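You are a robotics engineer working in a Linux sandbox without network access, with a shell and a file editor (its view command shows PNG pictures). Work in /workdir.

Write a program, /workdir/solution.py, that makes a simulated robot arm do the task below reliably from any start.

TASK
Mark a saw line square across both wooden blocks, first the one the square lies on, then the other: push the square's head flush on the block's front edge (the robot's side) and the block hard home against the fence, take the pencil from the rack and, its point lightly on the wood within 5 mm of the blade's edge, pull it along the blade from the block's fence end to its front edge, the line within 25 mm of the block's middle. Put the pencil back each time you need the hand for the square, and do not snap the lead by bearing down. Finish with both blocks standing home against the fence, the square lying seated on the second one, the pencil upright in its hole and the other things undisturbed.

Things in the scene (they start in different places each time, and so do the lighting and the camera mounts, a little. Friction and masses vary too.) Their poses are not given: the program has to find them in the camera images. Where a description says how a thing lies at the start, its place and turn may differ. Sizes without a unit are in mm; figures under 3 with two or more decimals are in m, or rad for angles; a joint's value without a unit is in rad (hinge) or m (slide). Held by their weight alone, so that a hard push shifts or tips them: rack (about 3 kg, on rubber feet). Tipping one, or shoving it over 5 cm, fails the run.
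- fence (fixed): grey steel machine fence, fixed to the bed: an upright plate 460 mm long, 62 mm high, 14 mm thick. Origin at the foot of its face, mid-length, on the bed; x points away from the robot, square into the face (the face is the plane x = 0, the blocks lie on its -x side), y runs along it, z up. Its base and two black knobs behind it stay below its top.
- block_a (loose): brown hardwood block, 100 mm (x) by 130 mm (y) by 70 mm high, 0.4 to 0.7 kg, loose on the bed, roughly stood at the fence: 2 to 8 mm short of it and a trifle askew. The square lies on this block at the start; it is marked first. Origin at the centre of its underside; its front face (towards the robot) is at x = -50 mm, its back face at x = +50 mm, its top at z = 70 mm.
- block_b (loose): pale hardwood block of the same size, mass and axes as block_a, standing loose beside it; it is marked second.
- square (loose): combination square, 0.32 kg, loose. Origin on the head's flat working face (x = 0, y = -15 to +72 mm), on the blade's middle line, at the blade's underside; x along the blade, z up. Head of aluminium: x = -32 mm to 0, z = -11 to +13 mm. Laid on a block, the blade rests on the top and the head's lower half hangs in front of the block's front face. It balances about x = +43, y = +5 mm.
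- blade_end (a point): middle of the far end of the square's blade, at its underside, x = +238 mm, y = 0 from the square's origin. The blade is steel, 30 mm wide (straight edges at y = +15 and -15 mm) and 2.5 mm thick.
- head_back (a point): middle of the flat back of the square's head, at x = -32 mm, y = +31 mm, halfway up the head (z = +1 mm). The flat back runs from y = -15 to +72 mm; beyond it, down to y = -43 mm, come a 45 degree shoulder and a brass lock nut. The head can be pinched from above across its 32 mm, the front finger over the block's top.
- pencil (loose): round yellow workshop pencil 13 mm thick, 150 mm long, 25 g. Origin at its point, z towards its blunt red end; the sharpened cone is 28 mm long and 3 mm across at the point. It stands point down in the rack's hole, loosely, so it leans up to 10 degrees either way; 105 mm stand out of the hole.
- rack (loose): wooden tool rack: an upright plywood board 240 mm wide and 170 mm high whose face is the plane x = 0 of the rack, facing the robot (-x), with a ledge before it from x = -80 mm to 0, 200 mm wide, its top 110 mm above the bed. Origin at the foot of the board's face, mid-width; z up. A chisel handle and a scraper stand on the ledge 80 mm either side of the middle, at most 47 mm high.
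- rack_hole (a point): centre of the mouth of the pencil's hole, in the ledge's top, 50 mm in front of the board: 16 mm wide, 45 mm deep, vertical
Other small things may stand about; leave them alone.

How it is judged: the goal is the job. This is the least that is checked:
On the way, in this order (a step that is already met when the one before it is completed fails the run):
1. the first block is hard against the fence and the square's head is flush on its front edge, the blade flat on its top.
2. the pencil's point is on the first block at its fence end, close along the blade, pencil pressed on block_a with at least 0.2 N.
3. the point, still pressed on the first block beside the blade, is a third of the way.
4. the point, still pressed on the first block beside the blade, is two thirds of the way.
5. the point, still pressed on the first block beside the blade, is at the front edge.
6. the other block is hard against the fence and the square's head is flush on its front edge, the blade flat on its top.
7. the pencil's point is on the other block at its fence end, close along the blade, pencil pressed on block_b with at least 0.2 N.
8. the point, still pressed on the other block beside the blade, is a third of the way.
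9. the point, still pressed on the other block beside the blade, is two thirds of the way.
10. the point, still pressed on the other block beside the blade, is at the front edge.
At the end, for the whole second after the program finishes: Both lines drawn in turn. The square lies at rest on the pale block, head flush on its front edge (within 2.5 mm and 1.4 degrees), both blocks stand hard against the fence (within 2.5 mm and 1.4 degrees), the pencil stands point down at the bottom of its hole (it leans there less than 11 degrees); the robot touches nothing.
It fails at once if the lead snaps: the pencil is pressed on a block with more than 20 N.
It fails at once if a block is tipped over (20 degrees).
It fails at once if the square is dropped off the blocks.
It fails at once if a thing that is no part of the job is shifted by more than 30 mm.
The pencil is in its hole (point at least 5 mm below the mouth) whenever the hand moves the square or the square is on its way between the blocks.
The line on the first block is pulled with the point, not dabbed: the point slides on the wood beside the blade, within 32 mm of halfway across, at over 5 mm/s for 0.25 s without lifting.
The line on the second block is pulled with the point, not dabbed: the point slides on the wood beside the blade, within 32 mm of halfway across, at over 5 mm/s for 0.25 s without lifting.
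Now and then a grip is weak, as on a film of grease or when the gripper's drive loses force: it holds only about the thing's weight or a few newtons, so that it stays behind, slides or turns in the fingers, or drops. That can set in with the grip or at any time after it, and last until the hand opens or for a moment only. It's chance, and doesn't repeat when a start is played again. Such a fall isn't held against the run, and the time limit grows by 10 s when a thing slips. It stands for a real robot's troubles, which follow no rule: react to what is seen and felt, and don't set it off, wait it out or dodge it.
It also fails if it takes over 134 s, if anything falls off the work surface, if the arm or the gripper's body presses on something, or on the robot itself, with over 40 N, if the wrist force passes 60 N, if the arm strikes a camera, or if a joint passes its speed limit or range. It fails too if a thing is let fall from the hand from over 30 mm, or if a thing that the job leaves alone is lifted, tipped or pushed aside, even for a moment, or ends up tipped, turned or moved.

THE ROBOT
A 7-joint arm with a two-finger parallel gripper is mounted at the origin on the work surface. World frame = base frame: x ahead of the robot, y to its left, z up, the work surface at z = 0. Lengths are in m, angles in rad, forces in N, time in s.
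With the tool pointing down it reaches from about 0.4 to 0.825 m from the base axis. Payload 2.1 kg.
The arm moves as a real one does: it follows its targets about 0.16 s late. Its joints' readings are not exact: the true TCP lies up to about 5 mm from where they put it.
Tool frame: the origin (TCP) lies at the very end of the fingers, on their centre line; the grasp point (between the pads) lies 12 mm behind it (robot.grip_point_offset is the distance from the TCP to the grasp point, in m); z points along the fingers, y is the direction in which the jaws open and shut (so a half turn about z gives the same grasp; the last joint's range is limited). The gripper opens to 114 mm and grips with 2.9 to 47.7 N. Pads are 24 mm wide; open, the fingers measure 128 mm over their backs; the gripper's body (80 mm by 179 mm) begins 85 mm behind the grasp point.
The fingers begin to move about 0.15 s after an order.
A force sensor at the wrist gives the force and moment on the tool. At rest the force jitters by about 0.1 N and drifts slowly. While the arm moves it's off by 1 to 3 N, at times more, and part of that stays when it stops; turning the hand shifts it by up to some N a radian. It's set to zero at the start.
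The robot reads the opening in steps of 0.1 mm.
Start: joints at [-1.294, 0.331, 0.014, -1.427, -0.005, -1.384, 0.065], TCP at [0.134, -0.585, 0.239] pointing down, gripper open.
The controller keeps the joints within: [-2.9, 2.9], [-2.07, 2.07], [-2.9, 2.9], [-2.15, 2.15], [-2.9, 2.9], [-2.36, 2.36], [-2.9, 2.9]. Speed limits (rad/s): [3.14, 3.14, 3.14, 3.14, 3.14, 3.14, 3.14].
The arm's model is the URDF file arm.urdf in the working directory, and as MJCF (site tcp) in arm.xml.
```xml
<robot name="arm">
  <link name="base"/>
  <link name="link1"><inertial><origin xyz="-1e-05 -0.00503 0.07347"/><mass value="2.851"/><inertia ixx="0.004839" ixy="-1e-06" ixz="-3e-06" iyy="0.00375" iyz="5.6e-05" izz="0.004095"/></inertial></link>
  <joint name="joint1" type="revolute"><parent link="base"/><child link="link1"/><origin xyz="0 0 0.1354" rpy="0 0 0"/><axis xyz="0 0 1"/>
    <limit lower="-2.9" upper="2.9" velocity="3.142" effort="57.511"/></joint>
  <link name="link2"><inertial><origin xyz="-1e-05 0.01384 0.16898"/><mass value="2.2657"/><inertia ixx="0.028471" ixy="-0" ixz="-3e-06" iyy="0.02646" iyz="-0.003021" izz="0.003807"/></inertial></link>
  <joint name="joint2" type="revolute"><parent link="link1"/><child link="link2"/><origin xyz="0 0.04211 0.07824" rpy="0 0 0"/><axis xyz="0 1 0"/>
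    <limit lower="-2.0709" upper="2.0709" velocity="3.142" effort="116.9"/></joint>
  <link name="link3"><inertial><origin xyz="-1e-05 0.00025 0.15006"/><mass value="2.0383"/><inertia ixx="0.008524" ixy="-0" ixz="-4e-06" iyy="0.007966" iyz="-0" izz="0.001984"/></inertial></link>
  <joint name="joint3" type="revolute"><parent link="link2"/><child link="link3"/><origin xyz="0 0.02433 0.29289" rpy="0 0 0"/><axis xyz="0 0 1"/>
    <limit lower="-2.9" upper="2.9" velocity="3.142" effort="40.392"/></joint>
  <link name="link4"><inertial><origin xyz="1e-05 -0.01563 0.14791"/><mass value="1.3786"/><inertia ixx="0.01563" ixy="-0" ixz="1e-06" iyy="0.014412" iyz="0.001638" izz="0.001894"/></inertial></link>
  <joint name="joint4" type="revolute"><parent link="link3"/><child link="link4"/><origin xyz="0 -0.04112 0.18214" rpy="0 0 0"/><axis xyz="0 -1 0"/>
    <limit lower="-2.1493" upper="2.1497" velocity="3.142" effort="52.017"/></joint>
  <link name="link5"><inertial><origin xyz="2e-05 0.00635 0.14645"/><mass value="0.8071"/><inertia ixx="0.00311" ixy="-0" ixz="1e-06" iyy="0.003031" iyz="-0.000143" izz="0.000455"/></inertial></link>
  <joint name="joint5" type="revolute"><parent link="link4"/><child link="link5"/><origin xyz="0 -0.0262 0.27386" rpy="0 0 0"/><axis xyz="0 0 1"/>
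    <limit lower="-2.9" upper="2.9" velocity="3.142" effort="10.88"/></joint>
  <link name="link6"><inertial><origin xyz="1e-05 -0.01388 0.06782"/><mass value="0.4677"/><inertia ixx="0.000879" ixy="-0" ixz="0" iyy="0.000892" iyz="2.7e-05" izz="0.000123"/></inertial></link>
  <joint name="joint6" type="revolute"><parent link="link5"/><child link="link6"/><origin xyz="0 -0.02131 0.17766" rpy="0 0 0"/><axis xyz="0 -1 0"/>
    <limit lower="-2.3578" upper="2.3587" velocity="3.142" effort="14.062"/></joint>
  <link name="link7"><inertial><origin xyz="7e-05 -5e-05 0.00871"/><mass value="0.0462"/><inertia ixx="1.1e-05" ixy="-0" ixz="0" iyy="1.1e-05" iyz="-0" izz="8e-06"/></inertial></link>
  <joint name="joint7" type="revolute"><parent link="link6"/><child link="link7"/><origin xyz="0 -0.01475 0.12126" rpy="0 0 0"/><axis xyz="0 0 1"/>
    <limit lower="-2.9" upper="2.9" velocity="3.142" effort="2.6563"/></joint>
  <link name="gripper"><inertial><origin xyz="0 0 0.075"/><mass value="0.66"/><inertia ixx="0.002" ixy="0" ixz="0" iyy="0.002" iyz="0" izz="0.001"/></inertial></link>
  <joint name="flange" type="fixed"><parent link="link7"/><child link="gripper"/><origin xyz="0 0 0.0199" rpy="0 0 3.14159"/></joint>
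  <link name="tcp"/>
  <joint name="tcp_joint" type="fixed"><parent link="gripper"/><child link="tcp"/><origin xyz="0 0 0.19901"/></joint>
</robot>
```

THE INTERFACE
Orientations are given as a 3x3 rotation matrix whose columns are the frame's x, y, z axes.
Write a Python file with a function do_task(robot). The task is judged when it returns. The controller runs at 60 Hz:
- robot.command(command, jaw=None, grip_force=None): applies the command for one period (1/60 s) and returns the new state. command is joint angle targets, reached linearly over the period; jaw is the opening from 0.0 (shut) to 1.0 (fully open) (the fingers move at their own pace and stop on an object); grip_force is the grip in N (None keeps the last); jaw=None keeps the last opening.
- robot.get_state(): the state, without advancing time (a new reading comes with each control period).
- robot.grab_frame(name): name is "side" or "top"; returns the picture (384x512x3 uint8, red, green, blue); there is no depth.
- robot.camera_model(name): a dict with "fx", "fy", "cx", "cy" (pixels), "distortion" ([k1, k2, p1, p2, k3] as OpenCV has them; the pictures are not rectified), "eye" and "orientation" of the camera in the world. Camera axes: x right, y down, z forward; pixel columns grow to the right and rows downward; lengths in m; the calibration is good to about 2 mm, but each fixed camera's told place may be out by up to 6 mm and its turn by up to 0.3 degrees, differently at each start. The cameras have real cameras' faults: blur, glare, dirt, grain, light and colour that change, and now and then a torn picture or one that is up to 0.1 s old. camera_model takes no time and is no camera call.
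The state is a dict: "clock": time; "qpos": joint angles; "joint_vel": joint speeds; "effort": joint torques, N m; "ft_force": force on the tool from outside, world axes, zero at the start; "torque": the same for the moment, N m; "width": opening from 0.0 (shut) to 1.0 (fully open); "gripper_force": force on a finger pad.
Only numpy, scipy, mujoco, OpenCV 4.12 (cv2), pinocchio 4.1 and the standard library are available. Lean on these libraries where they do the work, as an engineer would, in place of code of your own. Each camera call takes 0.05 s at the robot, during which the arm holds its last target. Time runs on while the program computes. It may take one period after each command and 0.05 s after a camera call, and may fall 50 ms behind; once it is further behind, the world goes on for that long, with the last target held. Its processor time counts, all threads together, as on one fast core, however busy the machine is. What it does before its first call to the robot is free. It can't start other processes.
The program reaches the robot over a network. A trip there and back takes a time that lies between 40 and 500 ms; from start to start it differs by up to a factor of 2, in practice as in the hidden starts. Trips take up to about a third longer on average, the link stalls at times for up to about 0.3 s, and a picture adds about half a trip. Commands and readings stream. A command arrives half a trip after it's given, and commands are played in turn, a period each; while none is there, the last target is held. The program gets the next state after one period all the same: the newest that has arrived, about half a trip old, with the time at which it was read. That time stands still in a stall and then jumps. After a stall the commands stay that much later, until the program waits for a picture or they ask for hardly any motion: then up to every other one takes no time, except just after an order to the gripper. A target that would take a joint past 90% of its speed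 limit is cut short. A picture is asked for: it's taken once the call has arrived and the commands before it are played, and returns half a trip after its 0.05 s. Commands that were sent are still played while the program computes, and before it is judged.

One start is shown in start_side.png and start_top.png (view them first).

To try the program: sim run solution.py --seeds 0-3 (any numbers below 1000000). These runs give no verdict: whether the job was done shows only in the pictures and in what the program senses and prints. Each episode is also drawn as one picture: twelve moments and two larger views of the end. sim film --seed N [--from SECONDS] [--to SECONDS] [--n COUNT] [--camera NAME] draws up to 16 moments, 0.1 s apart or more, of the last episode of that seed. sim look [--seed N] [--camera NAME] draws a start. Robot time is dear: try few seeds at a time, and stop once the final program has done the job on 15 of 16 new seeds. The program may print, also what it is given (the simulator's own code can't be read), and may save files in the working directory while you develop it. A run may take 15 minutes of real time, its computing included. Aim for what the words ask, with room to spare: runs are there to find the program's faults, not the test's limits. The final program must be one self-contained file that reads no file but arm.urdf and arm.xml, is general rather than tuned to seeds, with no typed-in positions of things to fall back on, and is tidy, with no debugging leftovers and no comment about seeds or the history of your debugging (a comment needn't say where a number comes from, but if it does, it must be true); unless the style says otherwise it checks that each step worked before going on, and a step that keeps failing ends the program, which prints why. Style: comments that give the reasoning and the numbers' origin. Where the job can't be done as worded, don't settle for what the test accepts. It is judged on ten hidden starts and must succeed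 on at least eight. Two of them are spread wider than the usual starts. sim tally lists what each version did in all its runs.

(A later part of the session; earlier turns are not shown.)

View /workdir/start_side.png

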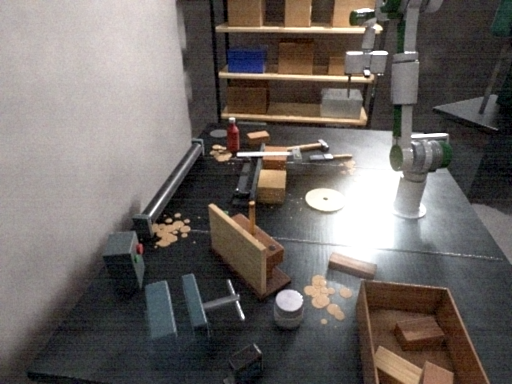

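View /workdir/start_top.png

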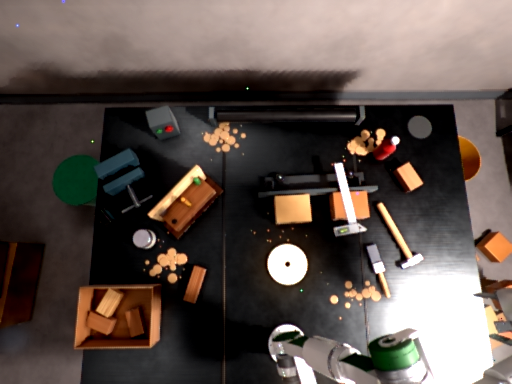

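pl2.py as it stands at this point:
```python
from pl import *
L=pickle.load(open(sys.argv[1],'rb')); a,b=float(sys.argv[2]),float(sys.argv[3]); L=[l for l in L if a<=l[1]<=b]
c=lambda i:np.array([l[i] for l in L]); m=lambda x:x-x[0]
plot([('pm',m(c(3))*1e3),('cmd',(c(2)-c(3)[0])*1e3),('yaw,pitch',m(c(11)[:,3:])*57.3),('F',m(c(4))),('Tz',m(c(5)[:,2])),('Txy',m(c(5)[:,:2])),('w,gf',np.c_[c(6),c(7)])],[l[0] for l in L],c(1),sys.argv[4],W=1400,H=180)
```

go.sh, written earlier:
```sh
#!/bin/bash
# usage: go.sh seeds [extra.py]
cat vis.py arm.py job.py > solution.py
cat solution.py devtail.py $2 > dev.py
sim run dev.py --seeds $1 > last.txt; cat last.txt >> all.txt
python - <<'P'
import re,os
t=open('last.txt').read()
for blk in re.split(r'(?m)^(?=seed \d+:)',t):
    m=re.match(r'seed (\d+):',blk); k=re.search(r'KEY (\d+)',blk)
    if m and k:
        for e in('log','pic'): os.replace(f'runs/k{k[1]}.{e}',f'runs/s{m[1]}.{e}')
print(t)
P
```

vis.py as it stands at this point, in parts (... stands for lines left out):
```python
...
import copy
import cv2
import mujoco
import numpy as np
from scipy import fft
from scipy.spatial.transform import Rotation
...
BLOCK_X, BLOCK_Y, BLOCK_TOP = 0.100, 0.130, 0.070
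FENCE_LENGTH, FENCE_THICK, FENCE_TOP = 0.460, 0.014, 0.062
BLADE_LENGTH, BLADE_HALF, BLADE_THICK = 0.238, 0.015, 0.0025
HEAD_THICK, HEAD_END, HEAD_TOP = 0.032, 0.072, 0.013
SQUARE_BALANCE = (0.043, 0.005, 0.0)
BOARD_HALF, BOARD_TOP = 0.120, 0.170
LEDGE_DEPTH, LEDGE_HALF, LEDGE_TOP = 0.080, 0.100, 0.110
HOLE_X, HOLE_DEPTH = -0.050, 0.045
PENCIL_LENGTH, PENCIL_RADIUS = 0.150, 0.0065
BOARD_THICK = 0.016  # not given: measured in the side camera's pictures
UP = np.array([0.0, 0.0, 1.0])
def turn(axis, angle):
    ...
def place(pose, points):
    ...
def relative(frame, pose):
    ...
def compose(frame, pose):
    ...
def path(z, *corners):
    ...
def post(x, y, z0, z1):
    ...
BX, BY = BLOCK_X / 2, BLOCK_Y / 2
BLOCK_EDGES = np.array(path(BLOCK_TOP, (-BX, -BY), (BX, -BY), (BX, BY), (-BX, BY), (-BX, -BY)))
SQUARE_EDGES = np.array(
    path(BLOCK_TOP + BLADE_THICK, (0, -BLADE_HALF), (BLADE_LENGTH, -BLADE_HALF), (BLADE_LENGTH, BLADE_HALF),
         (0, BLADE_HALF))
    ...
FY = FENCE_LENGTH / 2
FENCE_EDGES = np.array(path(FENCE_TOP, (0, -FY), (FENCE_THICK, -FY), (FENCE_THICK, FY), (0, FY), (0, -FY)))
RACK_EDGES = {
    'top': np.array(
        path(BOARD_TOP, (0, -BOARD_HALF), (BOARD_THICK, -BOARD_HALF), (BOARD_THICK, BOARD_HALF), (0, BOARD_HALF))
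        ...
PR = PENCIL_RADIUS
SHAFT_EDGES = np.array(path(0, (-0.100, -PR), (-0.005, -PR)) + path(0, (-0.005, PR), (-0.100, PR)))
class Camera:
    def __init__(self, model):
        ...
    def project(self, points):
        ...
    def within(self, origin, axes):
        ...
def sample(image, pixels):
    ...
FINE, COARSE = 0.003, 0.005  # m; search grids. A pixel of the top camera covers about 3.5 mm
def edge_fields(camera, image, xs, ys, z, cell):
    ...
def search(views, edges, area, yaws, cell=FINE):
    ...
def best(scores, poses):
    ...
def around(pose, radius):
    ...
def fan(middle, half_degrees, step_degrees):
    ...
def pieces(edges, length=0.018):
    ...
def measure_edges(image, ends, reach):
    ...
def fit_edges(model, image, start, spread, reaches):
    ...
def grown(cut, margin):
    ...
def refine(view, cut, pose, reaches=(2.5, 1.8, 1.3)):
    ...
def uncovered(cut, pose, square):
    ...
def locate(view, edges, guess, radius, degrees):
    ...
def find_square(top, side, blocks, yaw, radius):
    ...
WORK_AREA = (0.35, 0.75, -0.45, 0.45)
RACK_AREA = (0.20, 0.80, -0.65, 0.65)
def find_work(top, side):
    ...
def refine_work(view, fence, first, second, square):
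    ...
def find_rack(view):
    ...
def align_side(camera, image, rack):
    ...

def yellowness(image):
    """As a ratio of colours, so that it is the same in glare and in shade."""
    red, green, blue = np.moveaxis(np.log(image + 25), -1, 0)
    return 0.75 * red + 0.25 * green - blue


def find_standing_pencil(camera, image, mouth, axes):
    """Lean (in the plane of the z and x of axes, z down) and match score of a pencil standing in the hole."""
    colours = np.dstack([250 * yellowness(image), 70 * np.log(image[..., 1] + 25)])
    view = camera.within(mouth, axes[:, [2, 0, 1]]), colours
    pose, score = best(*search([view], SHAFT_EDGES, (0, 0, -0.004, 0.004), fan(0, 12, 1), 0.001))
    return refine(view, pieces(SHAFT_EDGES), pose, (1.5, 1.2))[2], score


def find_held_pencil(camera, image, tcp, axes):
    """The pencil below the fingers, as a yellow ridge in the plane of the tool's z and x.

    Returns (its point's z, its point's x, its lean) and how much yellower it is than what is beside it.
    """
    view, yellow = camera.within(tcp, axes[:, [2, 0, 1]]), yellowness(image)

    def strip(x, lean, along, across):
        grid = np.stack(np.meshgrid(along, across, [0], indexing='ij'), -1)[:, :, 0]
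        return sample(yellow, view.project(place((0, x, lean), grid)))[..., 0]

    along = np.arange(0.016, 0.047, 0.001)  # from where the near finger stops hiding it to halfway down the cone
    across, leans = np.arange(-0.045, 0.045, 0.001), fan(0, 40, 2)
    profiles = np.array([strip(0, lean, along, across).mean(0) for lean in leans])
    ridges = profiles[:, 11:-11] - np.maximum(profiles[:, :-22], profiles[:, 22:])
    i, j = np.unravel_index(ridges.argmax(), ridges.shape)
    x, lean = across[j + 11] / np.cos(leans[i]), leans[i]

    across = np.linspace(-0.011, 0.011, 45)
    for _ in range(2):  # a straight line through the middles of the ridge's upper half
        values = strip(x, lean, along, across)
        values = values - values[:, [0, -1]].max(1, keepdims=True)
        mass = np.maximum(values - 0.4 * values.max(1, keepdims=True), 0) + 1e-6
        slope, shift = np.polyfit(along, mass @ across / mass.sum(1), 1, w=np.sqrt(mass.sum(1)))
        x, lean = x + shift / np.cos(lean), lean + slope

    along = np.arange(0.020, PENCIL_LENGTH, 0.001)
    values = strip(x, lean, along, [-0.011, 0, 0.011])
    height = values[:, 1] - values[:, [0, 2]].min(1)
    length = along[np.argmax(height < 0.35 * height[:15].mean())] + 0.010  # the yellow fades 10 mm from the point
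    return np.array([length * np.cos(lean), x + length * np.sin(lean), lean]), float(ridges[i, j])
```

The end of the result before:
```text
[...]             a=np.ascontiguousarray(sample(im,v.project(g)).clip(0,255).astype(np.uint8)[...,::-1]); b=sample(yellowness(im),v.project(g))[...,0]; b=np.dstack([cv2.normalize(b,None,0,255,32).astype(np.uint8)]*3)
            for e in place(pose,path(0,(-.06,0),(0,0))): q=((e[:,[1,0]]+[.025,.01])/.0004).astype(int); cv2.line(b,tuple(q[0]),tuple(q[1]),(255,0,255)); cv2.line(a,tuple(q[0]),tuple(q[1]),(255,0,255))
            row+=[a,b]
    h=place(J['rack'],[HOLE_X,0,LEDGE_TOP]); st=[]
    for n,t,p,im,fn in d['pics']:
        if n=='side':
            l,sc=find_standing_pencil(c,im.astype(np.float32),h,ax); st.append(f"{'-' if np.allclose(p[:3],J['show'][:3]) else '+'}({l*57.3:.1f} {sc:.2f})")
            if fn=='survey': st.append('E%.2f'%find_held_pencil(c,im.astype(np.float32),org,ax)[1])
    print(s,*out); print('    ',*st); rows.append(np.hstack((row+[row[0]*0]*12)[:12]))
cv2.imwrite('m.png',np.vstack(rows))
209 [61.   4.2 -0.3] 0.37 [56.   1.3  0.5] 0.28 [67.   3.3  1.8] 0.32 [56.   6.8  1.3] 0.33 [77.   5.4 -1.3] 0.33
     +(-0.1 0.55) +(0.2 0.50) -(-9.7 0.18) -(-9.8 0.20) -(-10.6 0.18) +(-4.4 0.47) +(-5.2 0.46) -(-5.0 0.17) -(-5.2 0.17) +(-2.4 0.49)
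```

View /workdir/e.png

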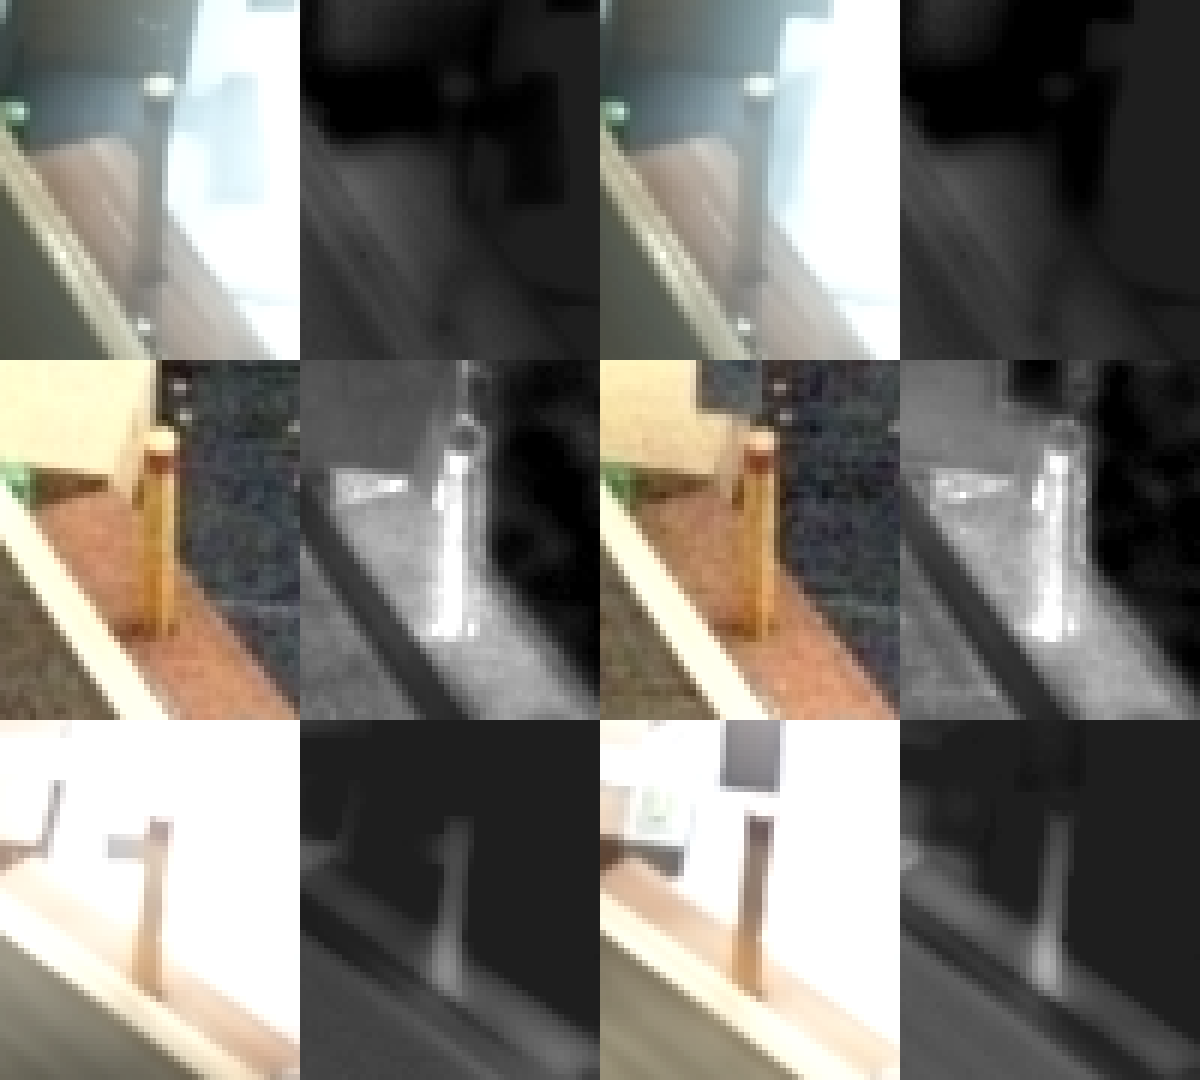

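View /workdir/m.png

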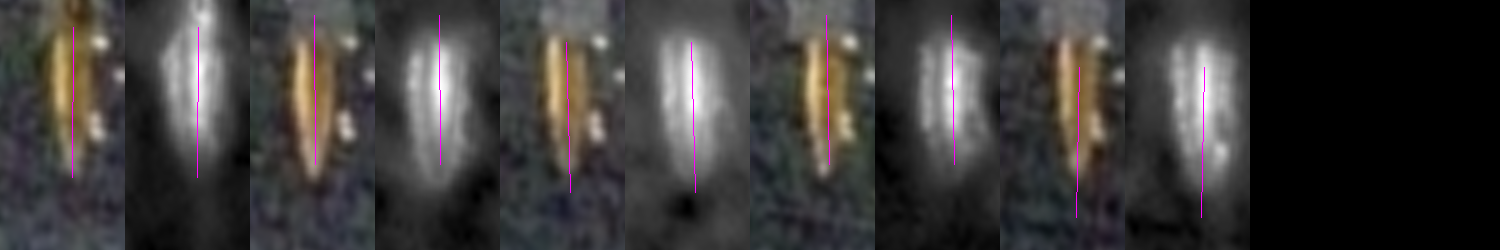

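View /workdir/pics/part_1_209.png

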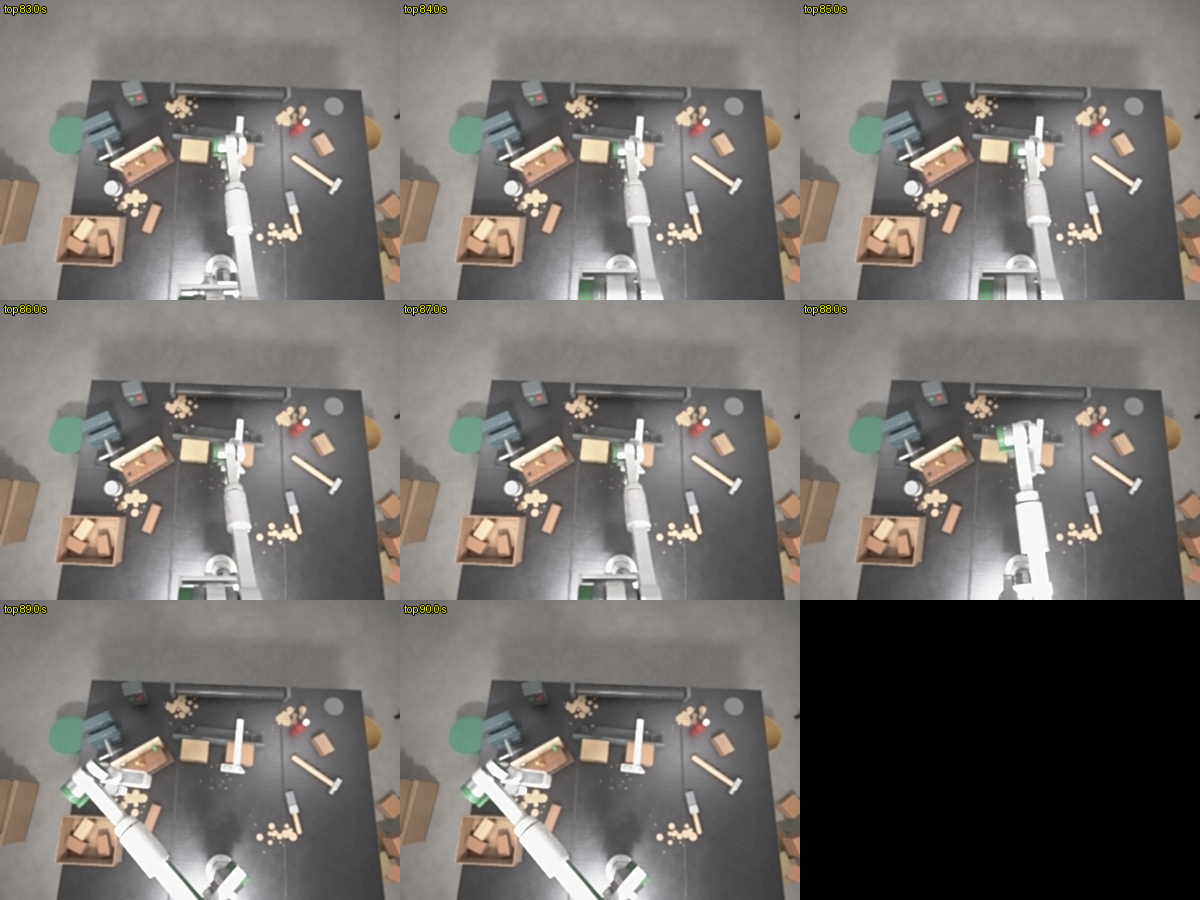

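```bash
cd /workdir && cat > tt.py <<'E'
import pickle,sys,itertools
L=pickle.load(open(f'runs/s{sys.argv[1]}.log','rb')); t=0;o=[]
for k,g in itertools.groupby(L,lambda l:l[0]):
    g=list(g); o.append(f'{k} {g[-1][1]-t:.1f}({len(g)/60:.1f})'); t=g[-1][1]
print(' | '.join(o))
E
python tt.py 209; python tt.py 202; python pl2.py runs/s209.log 0 46 m.png; ls runs/*.pic data | tr '\n' ' '
```

View /workdir/pics/part_0_209.png

View /workdir/m.png

```text
feel_heigh 7.0(5.0) | carry_squa 4.9(4.9) | push_home 5.2(5.2) | seat_squar 1.9(1.9) | take_penci 4.6(3.2) | see_held_p 4.0(3.3) | feel_blade 5.6(4.9) | tap 5.0(5.0) | pull_line 7.8(7.8) | see_held_p 2.1(2.1) | put_back 5.2(3.9) | mark 0.8(0.8) | carry_squa 7.4(6.6) | push_home 4.4(4.4) | seat_squar 1.8(1.8) | take_penci 4.5(3.2) | see_held_p 1.0(1.0) | feel_blade 5.5(4.8) | tap 5.2(5.2) | pull_line 7.8(7.8) | see_held_p 1.9(1.9) | put_back 5.2(3.8) | mark 0.6(0.8)
feel_heigh 6.2(4.6) | carry_squa 4.5(4.5) | push_home 4.6(4.6) | seat_squar 1.9(2.0) | take_penci 4.1(3.0) | see_held_p 3.9(3.4) | feel_blade 5.1(4.6) | tap 4.6(4.6) | pull_line 7.7(7.7) | see_held_p 2.2(2.2) | put_back 4.5(3.6) | mark 0.8(0.8) | carry_squa 6.6(6.1) | push_home 4.0(4.0) | seat_squar 1.8(1.8) | take_penci 4.1(3.0) | see_held_p 0.8(0.8) | feel_blade 4.9(4.4) | tap 3.1(3.1) | pull_line 7.7(7.7) | see_held_p 2.0(2.0) | put_back 4.5(3.5) | mark 0.8(0.8)
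runs/s0.pic runs/s1.pic runs/s11.pic runs/s118.pic runs/s2.pic runs/s200.pic runs/s201.pic runs/s202.pic runs/s203.pic runs/s209.pic runs/s211.pic runs/s3.pic runs/s4.pic runs/s5.pic runs/s6.pic runs/s7.pic runs/s8.pic  data: s0.pkl s1.pkl s10.pkl s11.pkl s118.pkl s119.pkl s12.pkl s126.pkl s13.pkl s14.pkl s15.pkl s16.pkl s17.pkl s18.pkl s19.pkl s2.pkl s3.pkl s4.pkl s5.pkl s6.pkl s7.pkl s8.pkl s9.pkl
```

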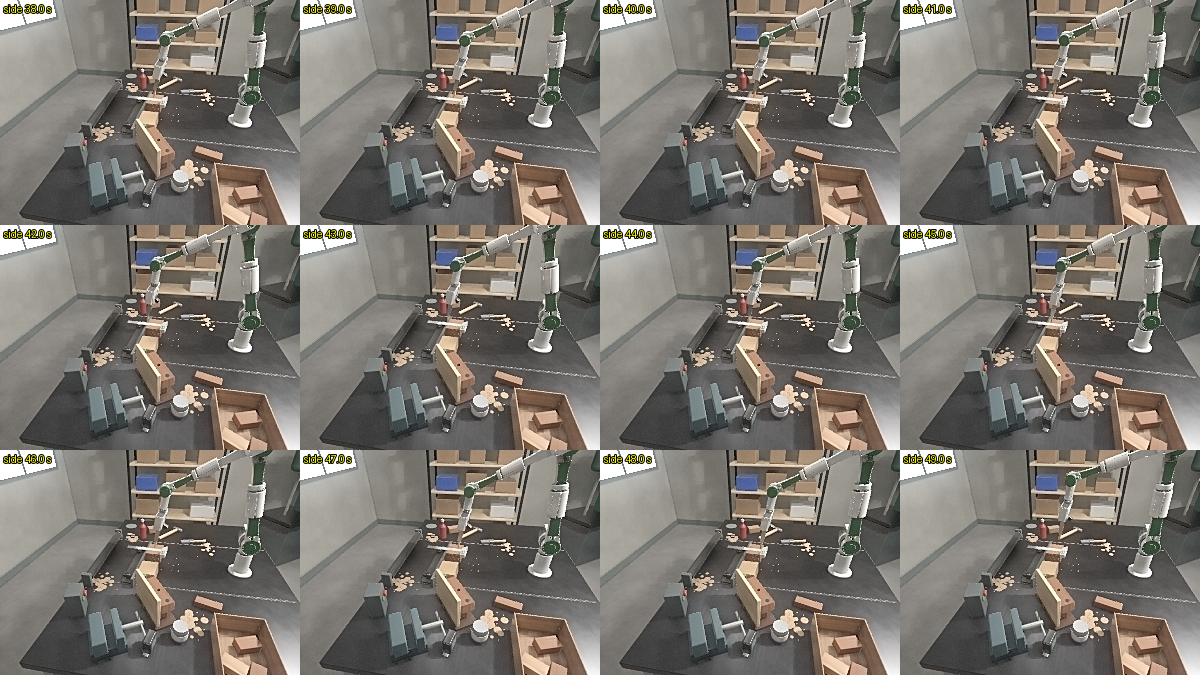

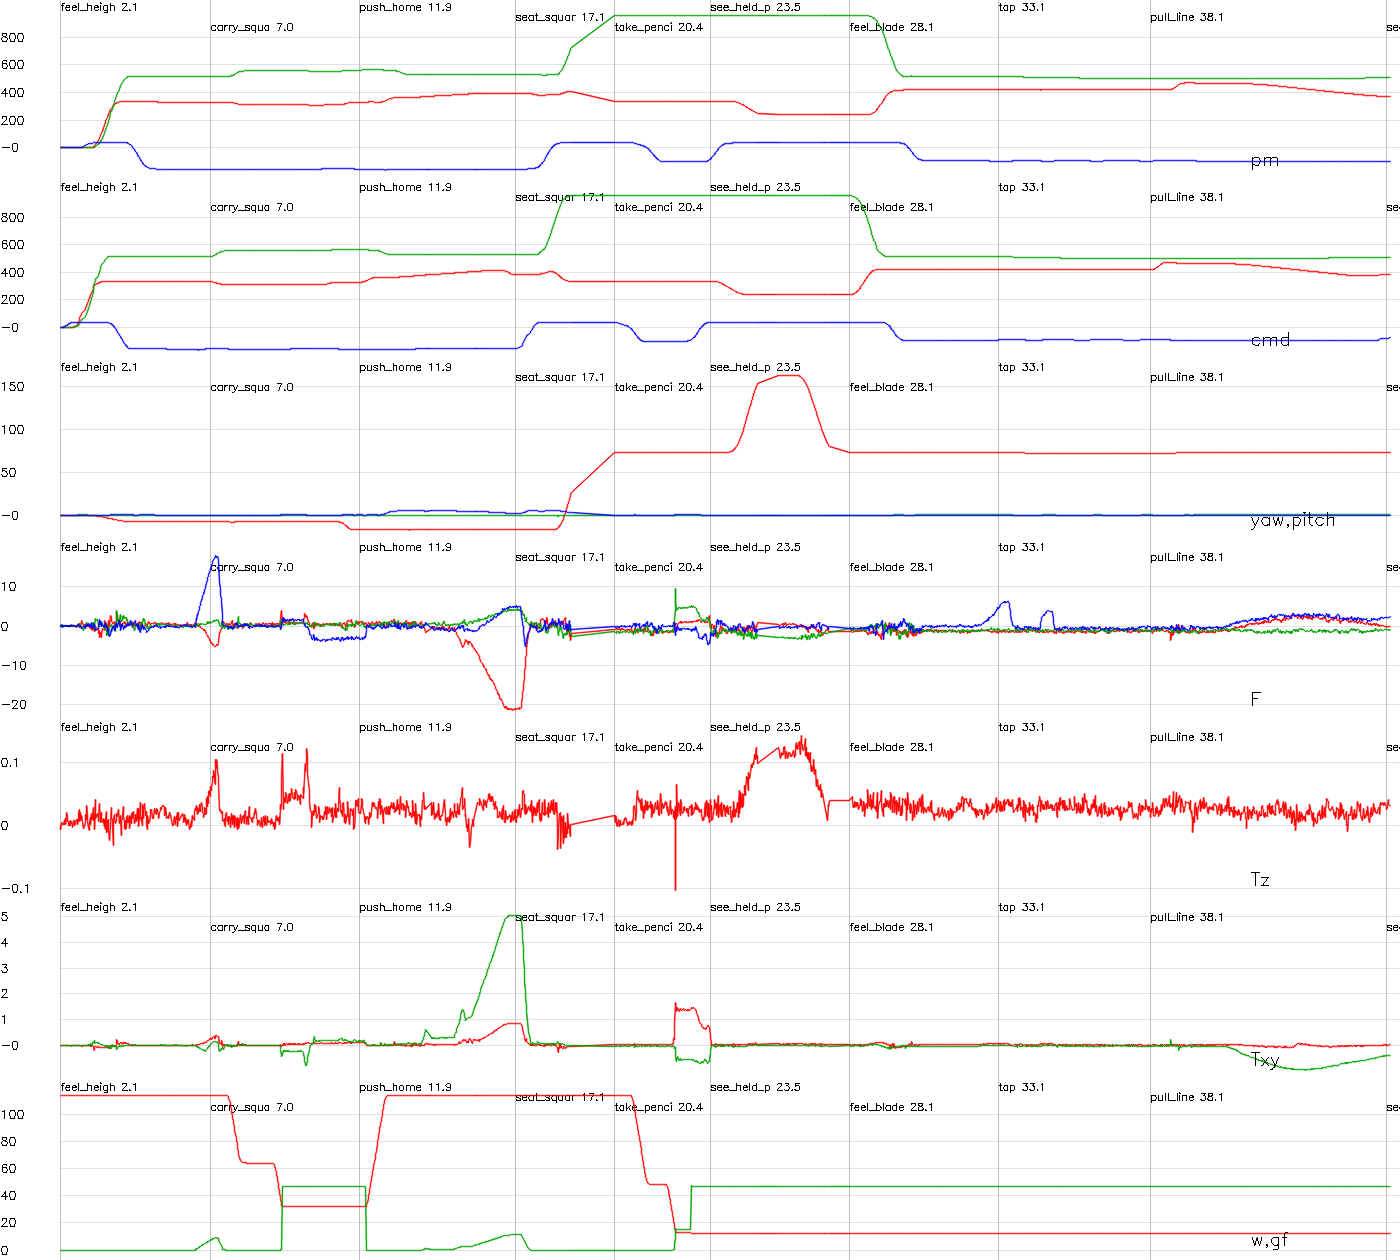

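```bash
cd /workdir && python - <<'E'
import cv2,numpy as np
a=cv2.imread('pics/part_0_209.png'); b=cv2.imread('f209.png')
t=[a[r*225+45:r*225+120,c*300+130:c*300+190] for r,c in((0,0),(1,0),(1,2),(2,1),(2,3))]
cv2.imwrite('e.png',np.hstack([cv2.resize(x,None,fx=6,fy=6,interpolation=cv2.INTER_CUBIC) for x in t]))
E
```

View /workdir/e.png

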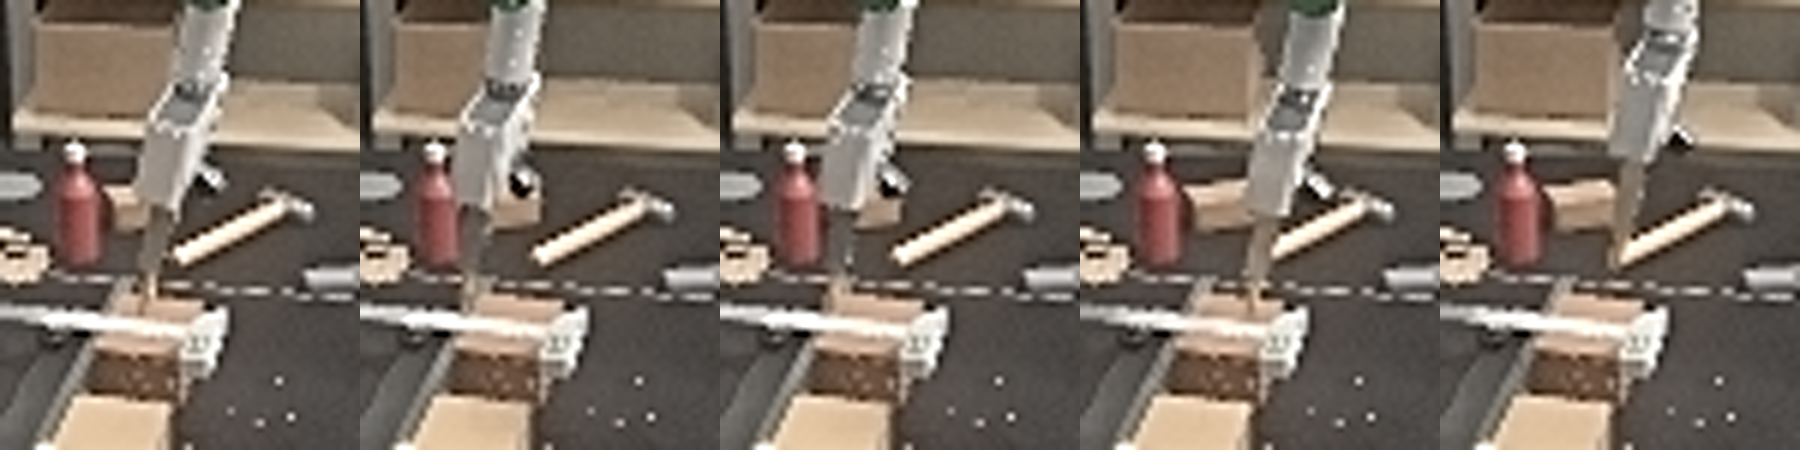

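```bash
cd /workdir && python - <<'E'
s=open('vis.py').read()
old=s[s.index("    colours = np.dstack([250"):s.index("def find_held_pencil")]
new='''    found = []
    for lit in (1, -1):  # against the light it is a grey shape, darker than the bench
        view = camera.within(mouth, axes[:, [2, 0, 1]]), 250 * pencil_colours(image) * [1, lit]
        pose, score = best(*search([view], SHAFT_EDGES, (0, 0, -0.004, 0.004), fan(0, 12, 1), 0.001))
        found.append((score, refine(view, pieces(SHAFT_EDGES), pose, (1.5, 1.2))[2]))
    return max(found)[::-1]


'''
s=s.replace(old,new)
s=s.replace('''def find_standing_pencil(''','''def pencil_colours(image):
    return np.dstack([yellowness(image), 0.28 * np.log(image[..., 1] + 25)])


def find_standing_pencil(''')
s=s.replace("250 * pencil_colours(image) * [1, lit]","pencil_colours(image) * np.float32([250, 250 * lit])")
open('vis.py','w').write(s)
E
cat > tsp.py <<'E'
import sys,pickle,numpy as np,glob
exec(open('vis.py').read()+open('arm.py').read())
for f in sorted(glob.glob('runs/s*.pic')):
    d=pickle.load(open(f,'rb')); c=Camera(d['cam']['side']); c.shift=d['shift']; J=d['job']
    if 'show' not in J: continue
    ax=tool_axes(J['show']); h=place(J['rack'],[HOLE_X,0,LEDGE_TOP]); st=[]
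    for n,t,p,im,fn in d['pics']:
        if n=='side':
            l,sc=find_standing_pencil(c,im.astype(np.float32),h,ax); st.append(f"{'-' if np.allclose(p[:3],J['show'][:3]) else '+'}({l*57.3:.0f} {sc:.2f})")
    print(f[5:-4],*st[:12])
E
python tsp.py
```

```text
s0 +(0 0.81) +(0 0.81) -(5 0.11) -(5 0.11)
s1 +(-1 0.61) +(0 0.64) -(-13 0.08) -(-15 0.08) -(-14 0.07) +(3 0.61) -(-13 0.07) -(-14 0.07)
s11 +(-1 0.75) +(-0 0.80) -(-12 0.02) -(-11 0.08) -(-11 0.04) +(-7 0.77) +(-7 0.72) -(-12 0.04) -(-12 0.04) -(-12 0.04) -(-12 0.11) -(-12 0.11)
s118 +(0 0.79) +(0 0.79) -(-11 0.07) -(-13 0.06) -(-12 0.06) +(-2 0.77) +(-2 0.77) -(-12 0.06) -(-14 0.06) +(-3 0.76)
s2 +(5 0.60) +(5 0.59) -(16 0.08) -(14 0.09) -(14 0.08) +(1 0.62) +(2 0.61) -(-14 0.08) -(-14 0.07) +(3 0.62)
s200 +(-0 0.74) +(-0 0.76) -(-10 0.18) -(-10 0.18) -(-10 0.17) +(-5 0.77) +(-5 0.76) -(-12 0.18) -(-12 0.18) +(-3 0.73)
s201 +(0 0.77) +(0 0.78) -(-16 0.06) -(-11 0.07) -(-10 0.05) +(-2 0.76) +(-2 0.76) -(-14 0.06) -(-9 0.06) +(-4 0.76)
s202 +(0 0.81) +(0 0.81) -(-13 0.09) -(-12 0.08) -(-13 0.08) +(-2 0.80) +(-2 0.80) -(-15 0.08) -(-11 0.08) +(-3 0.80)
s203 +(0 0.82) +(-0 0.82) -(-14 0.04) -(-14 0.03) -(-15 0.03) +(-4 0.80) -(-4 0.78) +(-4 0.79) -(-13 0.04) -(-11 0.05) +(-1 0.81)
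s209 +(0 0.63) +(0 0.59) -(-2 0.18) -(2 0.21) -(-7 0.18) +(-4 0.51) +(-5 0.48) -(-5 0.17) -(-5 0.17) +(-4 0.53)
s211 +(-1 0.48) +(-0 0.44) +(-0 0.44) +(-0 0.44) +(-0 0.44) +(-0 0.43) +(-1 0.44) +(-0 0.44) +(-1 0.43) +(-0 0.44) +(-0 0.44) +(-0 0.44)
s3 +(-1 0.78) +(-0 0.78) -(-11 0.09) -(-9 0.09) -(-10 0.09) +(-1 0.76) +(-1 0.76) -(-11 0.10) -(-11 0.10) +(-2 0.77)
s4 +(0 0.55) +(-0 0.57) -(0 0.21) -(-4 0.22) -(-4 0.23) +(-5 0.53) +(-3 0.54) -(-5 0.15) -(-5 0.15) +(-1 0.55)
s5 +(-1 0.65) +(2 0.68) -(-16 0.10) -(-14 0.09) -(-10 0.09) +(3 0.67) +(3 0.66) -(-8 0.08) -(-14 0.09) +(-2 0.64)
s6 +(1 0.65) +(1 0.68) -(-10 0.07) -(-12 0.07) -(-13 0.07) +(-3 0.63) +(-3 0.65) -(-16 0.06) -(-10 0.06) +(-0 0.59)
s7 +(-1 0.81) +(-1 0.81) -(-0 0.81) +(-0 0.81) -(-11 0.08) -(-11 0.09) -(-11 0.08) -(-12 0.08) -(-12 0.08) -(-12 0.08) -(-13 0.08) -(-0 0.08)
s8 +(-0 0.72) +(-0 0.69) -(5 0.01) -(5 0.01) -(6 0.01) +(-1 0.69) +(-0 0.68) -(9 0.02) -(5 0.01) +(-0 0.68)
```

```bash
cd /workdir && cat > cut.py <<'E'
def _fe(self,block):
    for _ in range(2): self.see_held_pencil()
    raise SystemExit
Job.feel_edge=_fe
_do2=do_task
def do_task(robot):
    try: _do2(robot)
    except SystemExit: pass
E
./go.sh 211 cut.py; python tp.py 211 11 8 200 4
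```

View /workdir/m.png

```text
seed 211: ran (30.67 s, 0.38 s of it while the program computed)
  peaks (forces smoothed over 0.04 s; joint_speed as a share of its limit): {'wrist_N': 20.57, 'joint_speed': 0.65}
  printed:
      18.2 s     . square [-0.25, -5.42, 0.19] 0.87
      18.6 s     . standing -0.5 0.44
      23.8 s     . held [45.1, -14.7, -11.6] 0.02
      24.2 s     . held [61.0, -11.8, -1.3] 0.02
      26.4 s     . held [47.2, -16.7, -10.4] 0.02
      26.8 s     . held [51.9, -14.5, -4.3] 0.02
      26.8 s  the held pencil does not show in the picture; taking it to be as it was
      27.6 s     . held [53.8, -14.5, -4.4] 0.02
      28.0 s     . held [38.5, -19.1, -20.2] 0.02
      28.8 s     . held [41.4, -18.1, -15.9] 0.02
      29.2 s     . held [55.9, -13.6, -2.7] 0.02
    KEY 3169506
seed 211 drawn, picture: /workdir/pics/film_58_211.png
1 run

211 [ 45.1 -14.7 -11.6] 0.02 [ 61.  -11.8  -1.3] 0.02 [ 47.2 -16.7 -10.4] 0.02 [ 51.9 -14.5  -4.3] 0.02 [ 53.8 -14.5  -4.4] 0.02 [ 38.5 -19.1 -20.2] 0.02 [ 41.4 -18.1 -15.9] 0.02 [ 55.9 -13.6  -2.7] 0.02
     +(-0.5 0.48) +(-0.5 0.44) -(-10.8 0.14) -(-3.2 0.13) -(-11.2 0.13) -(-13.7 0.13) -(-12.7 0.13) -(-6.3 0.13) -(-10.4 0.13) -(-11.4 0.13)
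11 [55.   2.9 -2.4] 0.06 [53.   3.2  0.6] 0.07 [52.   3.1 -0.1] 0.06 [56.   9.7  2.2] 0.07 [54.9  5.1 -3. ] 0.05 [58.   7.3 -1.4] 0.07 [50.   3.2 -0.5] 0.05 [52.   3.7 -0.4] 0.05 [51.   2.9 -2.2] 0.05
     +(-0.8 0.75) +(-0.4 0.80) -(-11.8 0.02) -(-11.3 0.08) -(-11.3 0.04) +(-6.5 0.77) +(-6.7 0.72) -(-12.4 0.04) -(-11.9 0.04) -(-12.1 0.04) -(-11.6 0.11) -(-11.7 0.11) -(-11.9 0.10) +(-3.8 0.73)
8 [57.   4.4  0.1] 0.30 [57.   2.8 -0.4] 0.31 [57.   3.1  0.2] 0.29 [57.   4.3 -2. ] 0.24 [56.   5.  -0.2] 0.29
     +(-0.1 0.72) E0.00 +(-0.4 0.69) -(5.3 0.01) -(5.0 0.01) -(5.5 0.01) +(-0.6 0.69) +(-0.5 0.68) -(8.8 0.02) -(5.4 0.01) +(-0.0 0.68)
200 [59.   1.  -0.4] 0.48 [59.   0.7  0.9] 0.49 [58.   1.5  0.7] 0.52 [59.   2.6  0.7] 0.52 [60.   4.   1.9] 0.54
     +(-0.5 0.74) +(-0.5 0.76) -(-9.9 0.18) -(-9.7 0.18) -(-10.1 0.17) +(-5.4 0.77) +(-5.3 0.76) -(-11.6 0.18) -(-12.0 0.18) +(-3.5 0.73)
4 [69.   6.8  0.7] 0.29 [68.   3.8  2. ] 0.29 [67.9  3.8  2.6] 0.29 [70.   7.6  0.5] 0.29 [70.   6.5  0.3] 0.29
     +(0.1 0.55) E0.07 +(-0.1 0.57) -(0.3 0.21) -(-3.6 0.22) -(-4.0 0.23) +(-4.6 0.53) +(-3.2 0.54) -(-5.1 0.15) -(-5.3 0.15) +(-1.4 0.55)
```

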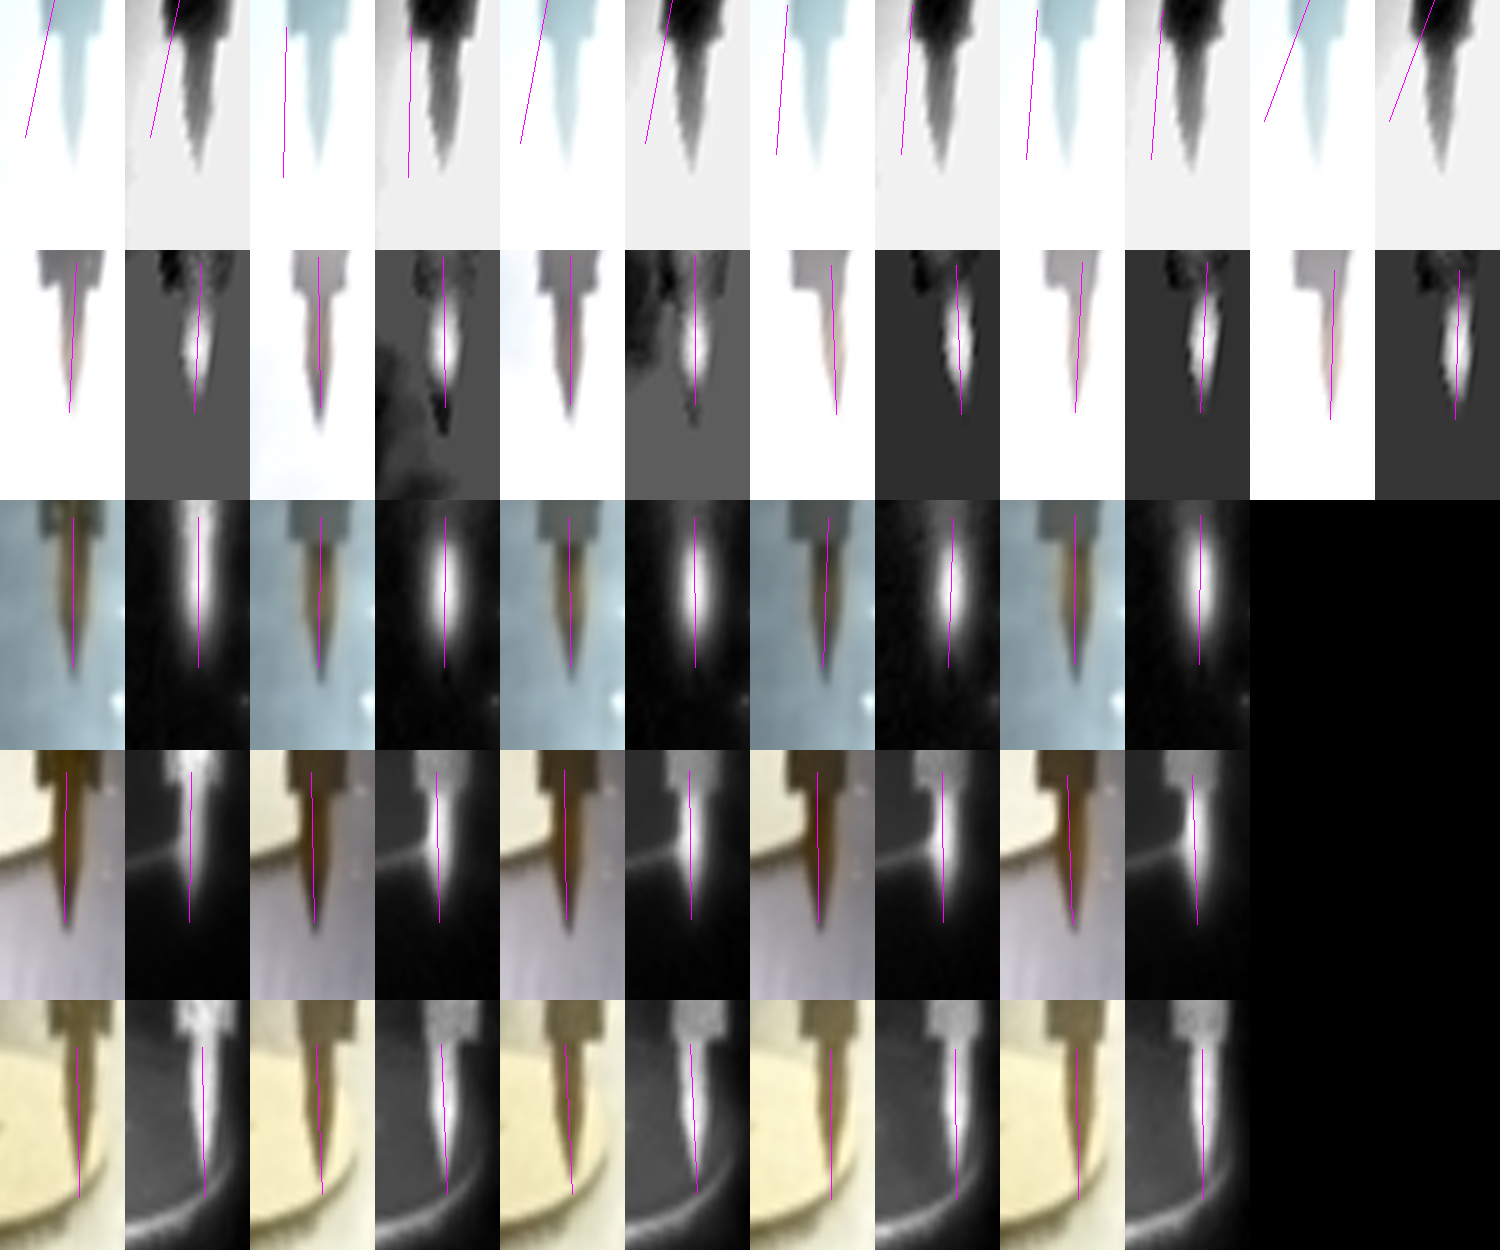

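```bash
cd /workdir && python - <<'E'
s=open('vis.py').read()
old=s[s.index("def find_held_pencil"):]
new='''def find_held_pencil(camera, image, tcp, axes):
    """The pencil below the fingers, as a ridge in the plane of the tool's z and x: yellow, or in glare just dark.

    Returns (its point's z, its point's x, its lean), or None if it does not show.
    """
    view = camera.within(tcp, axes[:, [2, 0, 1]])

    def strip(x, lean, along, across):
        grid = np.stack(np.meshgrid(along, across, [0], indexing='ij'), -1)[:, :, 0]
        return sample(channel, view.project(place((0, x, lean), grid)))[..., 0]

    along = np.arange(0.016, 0.047, 0.001)  # from where the near finger stops hiding it to halfway down the cone
    across, leans = np.arange(-0.045, 0.045, 0.001), fan(0, 40, 2)
    for channel, least in ((yellowness(image), 0.12), (-np.log(image[..., 0] + 25), 0.05)):
        profiles = np.array([strip(0, lean, along, across).mean(0) for lean in leans])
        ridges = profiles[:, 11:-11] - np.maximum(profiles[:, :-22], profiles[:, 22:])
        if ridges.max() > least:
            break
    else:
        return None
    i, j = np.unravel_index(ridges.argmax(), ridges.shape)
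    x, lean = across[j + 11] / np.cos(leans[i]), leans[i]

    across = np.linspace(-0.011, 0.011, 45)
    for _ in range(2):  # a straight line through the middles of the ridge's upper half
        values = strip(x, lean, along, across)
        values = values - values[:, [0, -1]].max(1, keepdims=True)
        mass = np.maximum(values - 0.4 * values.max(1, keepdims=True), 0) + 1e-6
        slope, shift = np.polyfit(along, mass @ across / mass.sum(1), 1, w=np.sqrt(mass.sum(1)))
        x, lean = x + shift / np.cos(lean), lean + slope

    along = np.arange(0.020, PENCIL_LENGTH, 0.001)
    height = strip(x, lean, along, [-0.013, -0.010, -0.001, 0.001, 0.010, 0.013]) @ [-1, -1, 2, 2, -1, -1]
    fade = np.argmax(np.cumsum(height - 0.4 * height[:15].mean()))  # a sum, so that grain does not matter
    length = along[fade] + 0.012  # the ridge fades about 12 mm from the point
    return np.array([length * np.cos(lean), x + length * np.sin(lean), lean])
'''
open('vis.py','w').write(s.replace(old,new))
E
cat > thp.py <<'E'
import sys,pickle,numpy as np,glob,time
exec(open('vis.py').read()+open('arm.py').read())
for f in sorted(glob.glob('runs/s*.pic')):
    d=pickle.load(open(f,'rb')); c=Camera(d['cam']['side']); c.shift=d['shift']; J=d['job']
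    org=J.get('seen_show',J.get('seen_at'))
    if org is None: continue
    ax=tool_axes(J['show']); st=[]
    for n,t,p,im,fn in d['pics']:
        if n=='side' and np.allclose(p[:3],J['show'][:3]):
            t0=time.time(); r=find_held_pencil(c,im.astype(np.float32),org,ax); st.append('None' if r is None else '(%.0f %.1f %.1f)'%tuple(r*[1e3,1e3,57.3]))
    print(f[5:-4],*st[:10],'%.3f'%(time.time()-t0))
E
python thp.py
```

```text
s0 (59 4.7 0.2) (61 3.0 0.1) 0.022
s1 (69 1.0 -2.2) (70 3.1 -1.0) (70 2.8 -1.2) (67 -2.1 -2.5) (69 -3.3 -3.1) 0.023
s11 (61 2.5 -1.9) (71 1.9 -0.3) (67 2.4 0.4) (63 11.4 5.5) (62 4.2 -2.9) (64 7.3 0.4) (70 1.4 -2.1) (70 1.3 -2.6) (69 2.2 -1.5) 0.036
s118 (62 4.0 0.5) (64 2.8 0.1) (62 2.9 0.5) (64 2.9 -0.8) (61 4.5 1.0) 0.020
s2 (57 1.4 -0.7) (57 1.6 -0.6) (55 0.1 -2.0) (57 1.0 -0.5) (57 0.6 -0.6) 0.021
s200 (59 1.0 -0.4) (59 0.7 0.9) (58 1.5 0.7) (58 2.6 0.7) (59 4.0 1.9) 0.021
s201 (58 2.9 -0.7) (61 0.8 -1.0) (61 1.1 -0.7) (61 2.4 -0.9) (58 3.8 -0.7) 0.020
s202 (60 0.2 -0.4) (59 0.8 -1.7) (58 1.5 -0.8) (60 -1.0 -1.3) (60 0.6 -0.2) 0.020
s203 (61 1.9 0.2) (62 -0.1 -1.6) (61 1.4 -0.3) (30 -70.6 -70.0) (62 3.2 -0.1) (61 3.9 0.2) 0.021
s209 (63 4.2 -0.3) (57 1.3 0.5) (68 3.3 1.8) (57 6.8 1.3) (75 5.5 -1.3) 0.028
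s211 (62 3.8 -0.2) (63 2.1 -0.3) (62 1.3 0.7) (63 1.1 0.5) (63 1.2 0.5) (63 1.1 0.4) (62 1.0 0.4) (63 1.1 0.5) 0.037
s3 (56 -0.7 -2.9) (56 -0.1 -3.1) (56 0.4 -1.2) (57 0.2 -0.6) (56 0.8 -1.0) 0.021
s4 (68 6.8 0.7) (68 3.8 2.0) (68 3.8 2.6) (68 7.6 0.5) (68 6.5 0.3) 0.021
s5 (64 2.9 -2.9) (61 -1.8 -6.8) (63 -0.9 -5.8) (62 0.6 -1.6) (64 0.7 -3.0) 0.020
s6 (60 2.1 -0.3) (61 -1.2 -3.4) (61 1.3 -0.6) (61 -1.0 -3.1) (61 1.8 -2.3) 0.020
s7 (32 -87.4 -42.8) (55 0.8 0.9) (70 1.4 -0.1) (70 1.1 -0.3) (54 2.8 1.5) (69 2.0 0.7) (70 2.3 0.5) (70 2.1 0.6) (53 0.4 -1.6) (67 -0.1 -1.7) 0.036
s8 (57 4.4 0.1) (57 2.8 -0.4) (57 3.1 0.2) (56 4.3 -2.0) (55 5.0 -0.2) 0.020
```

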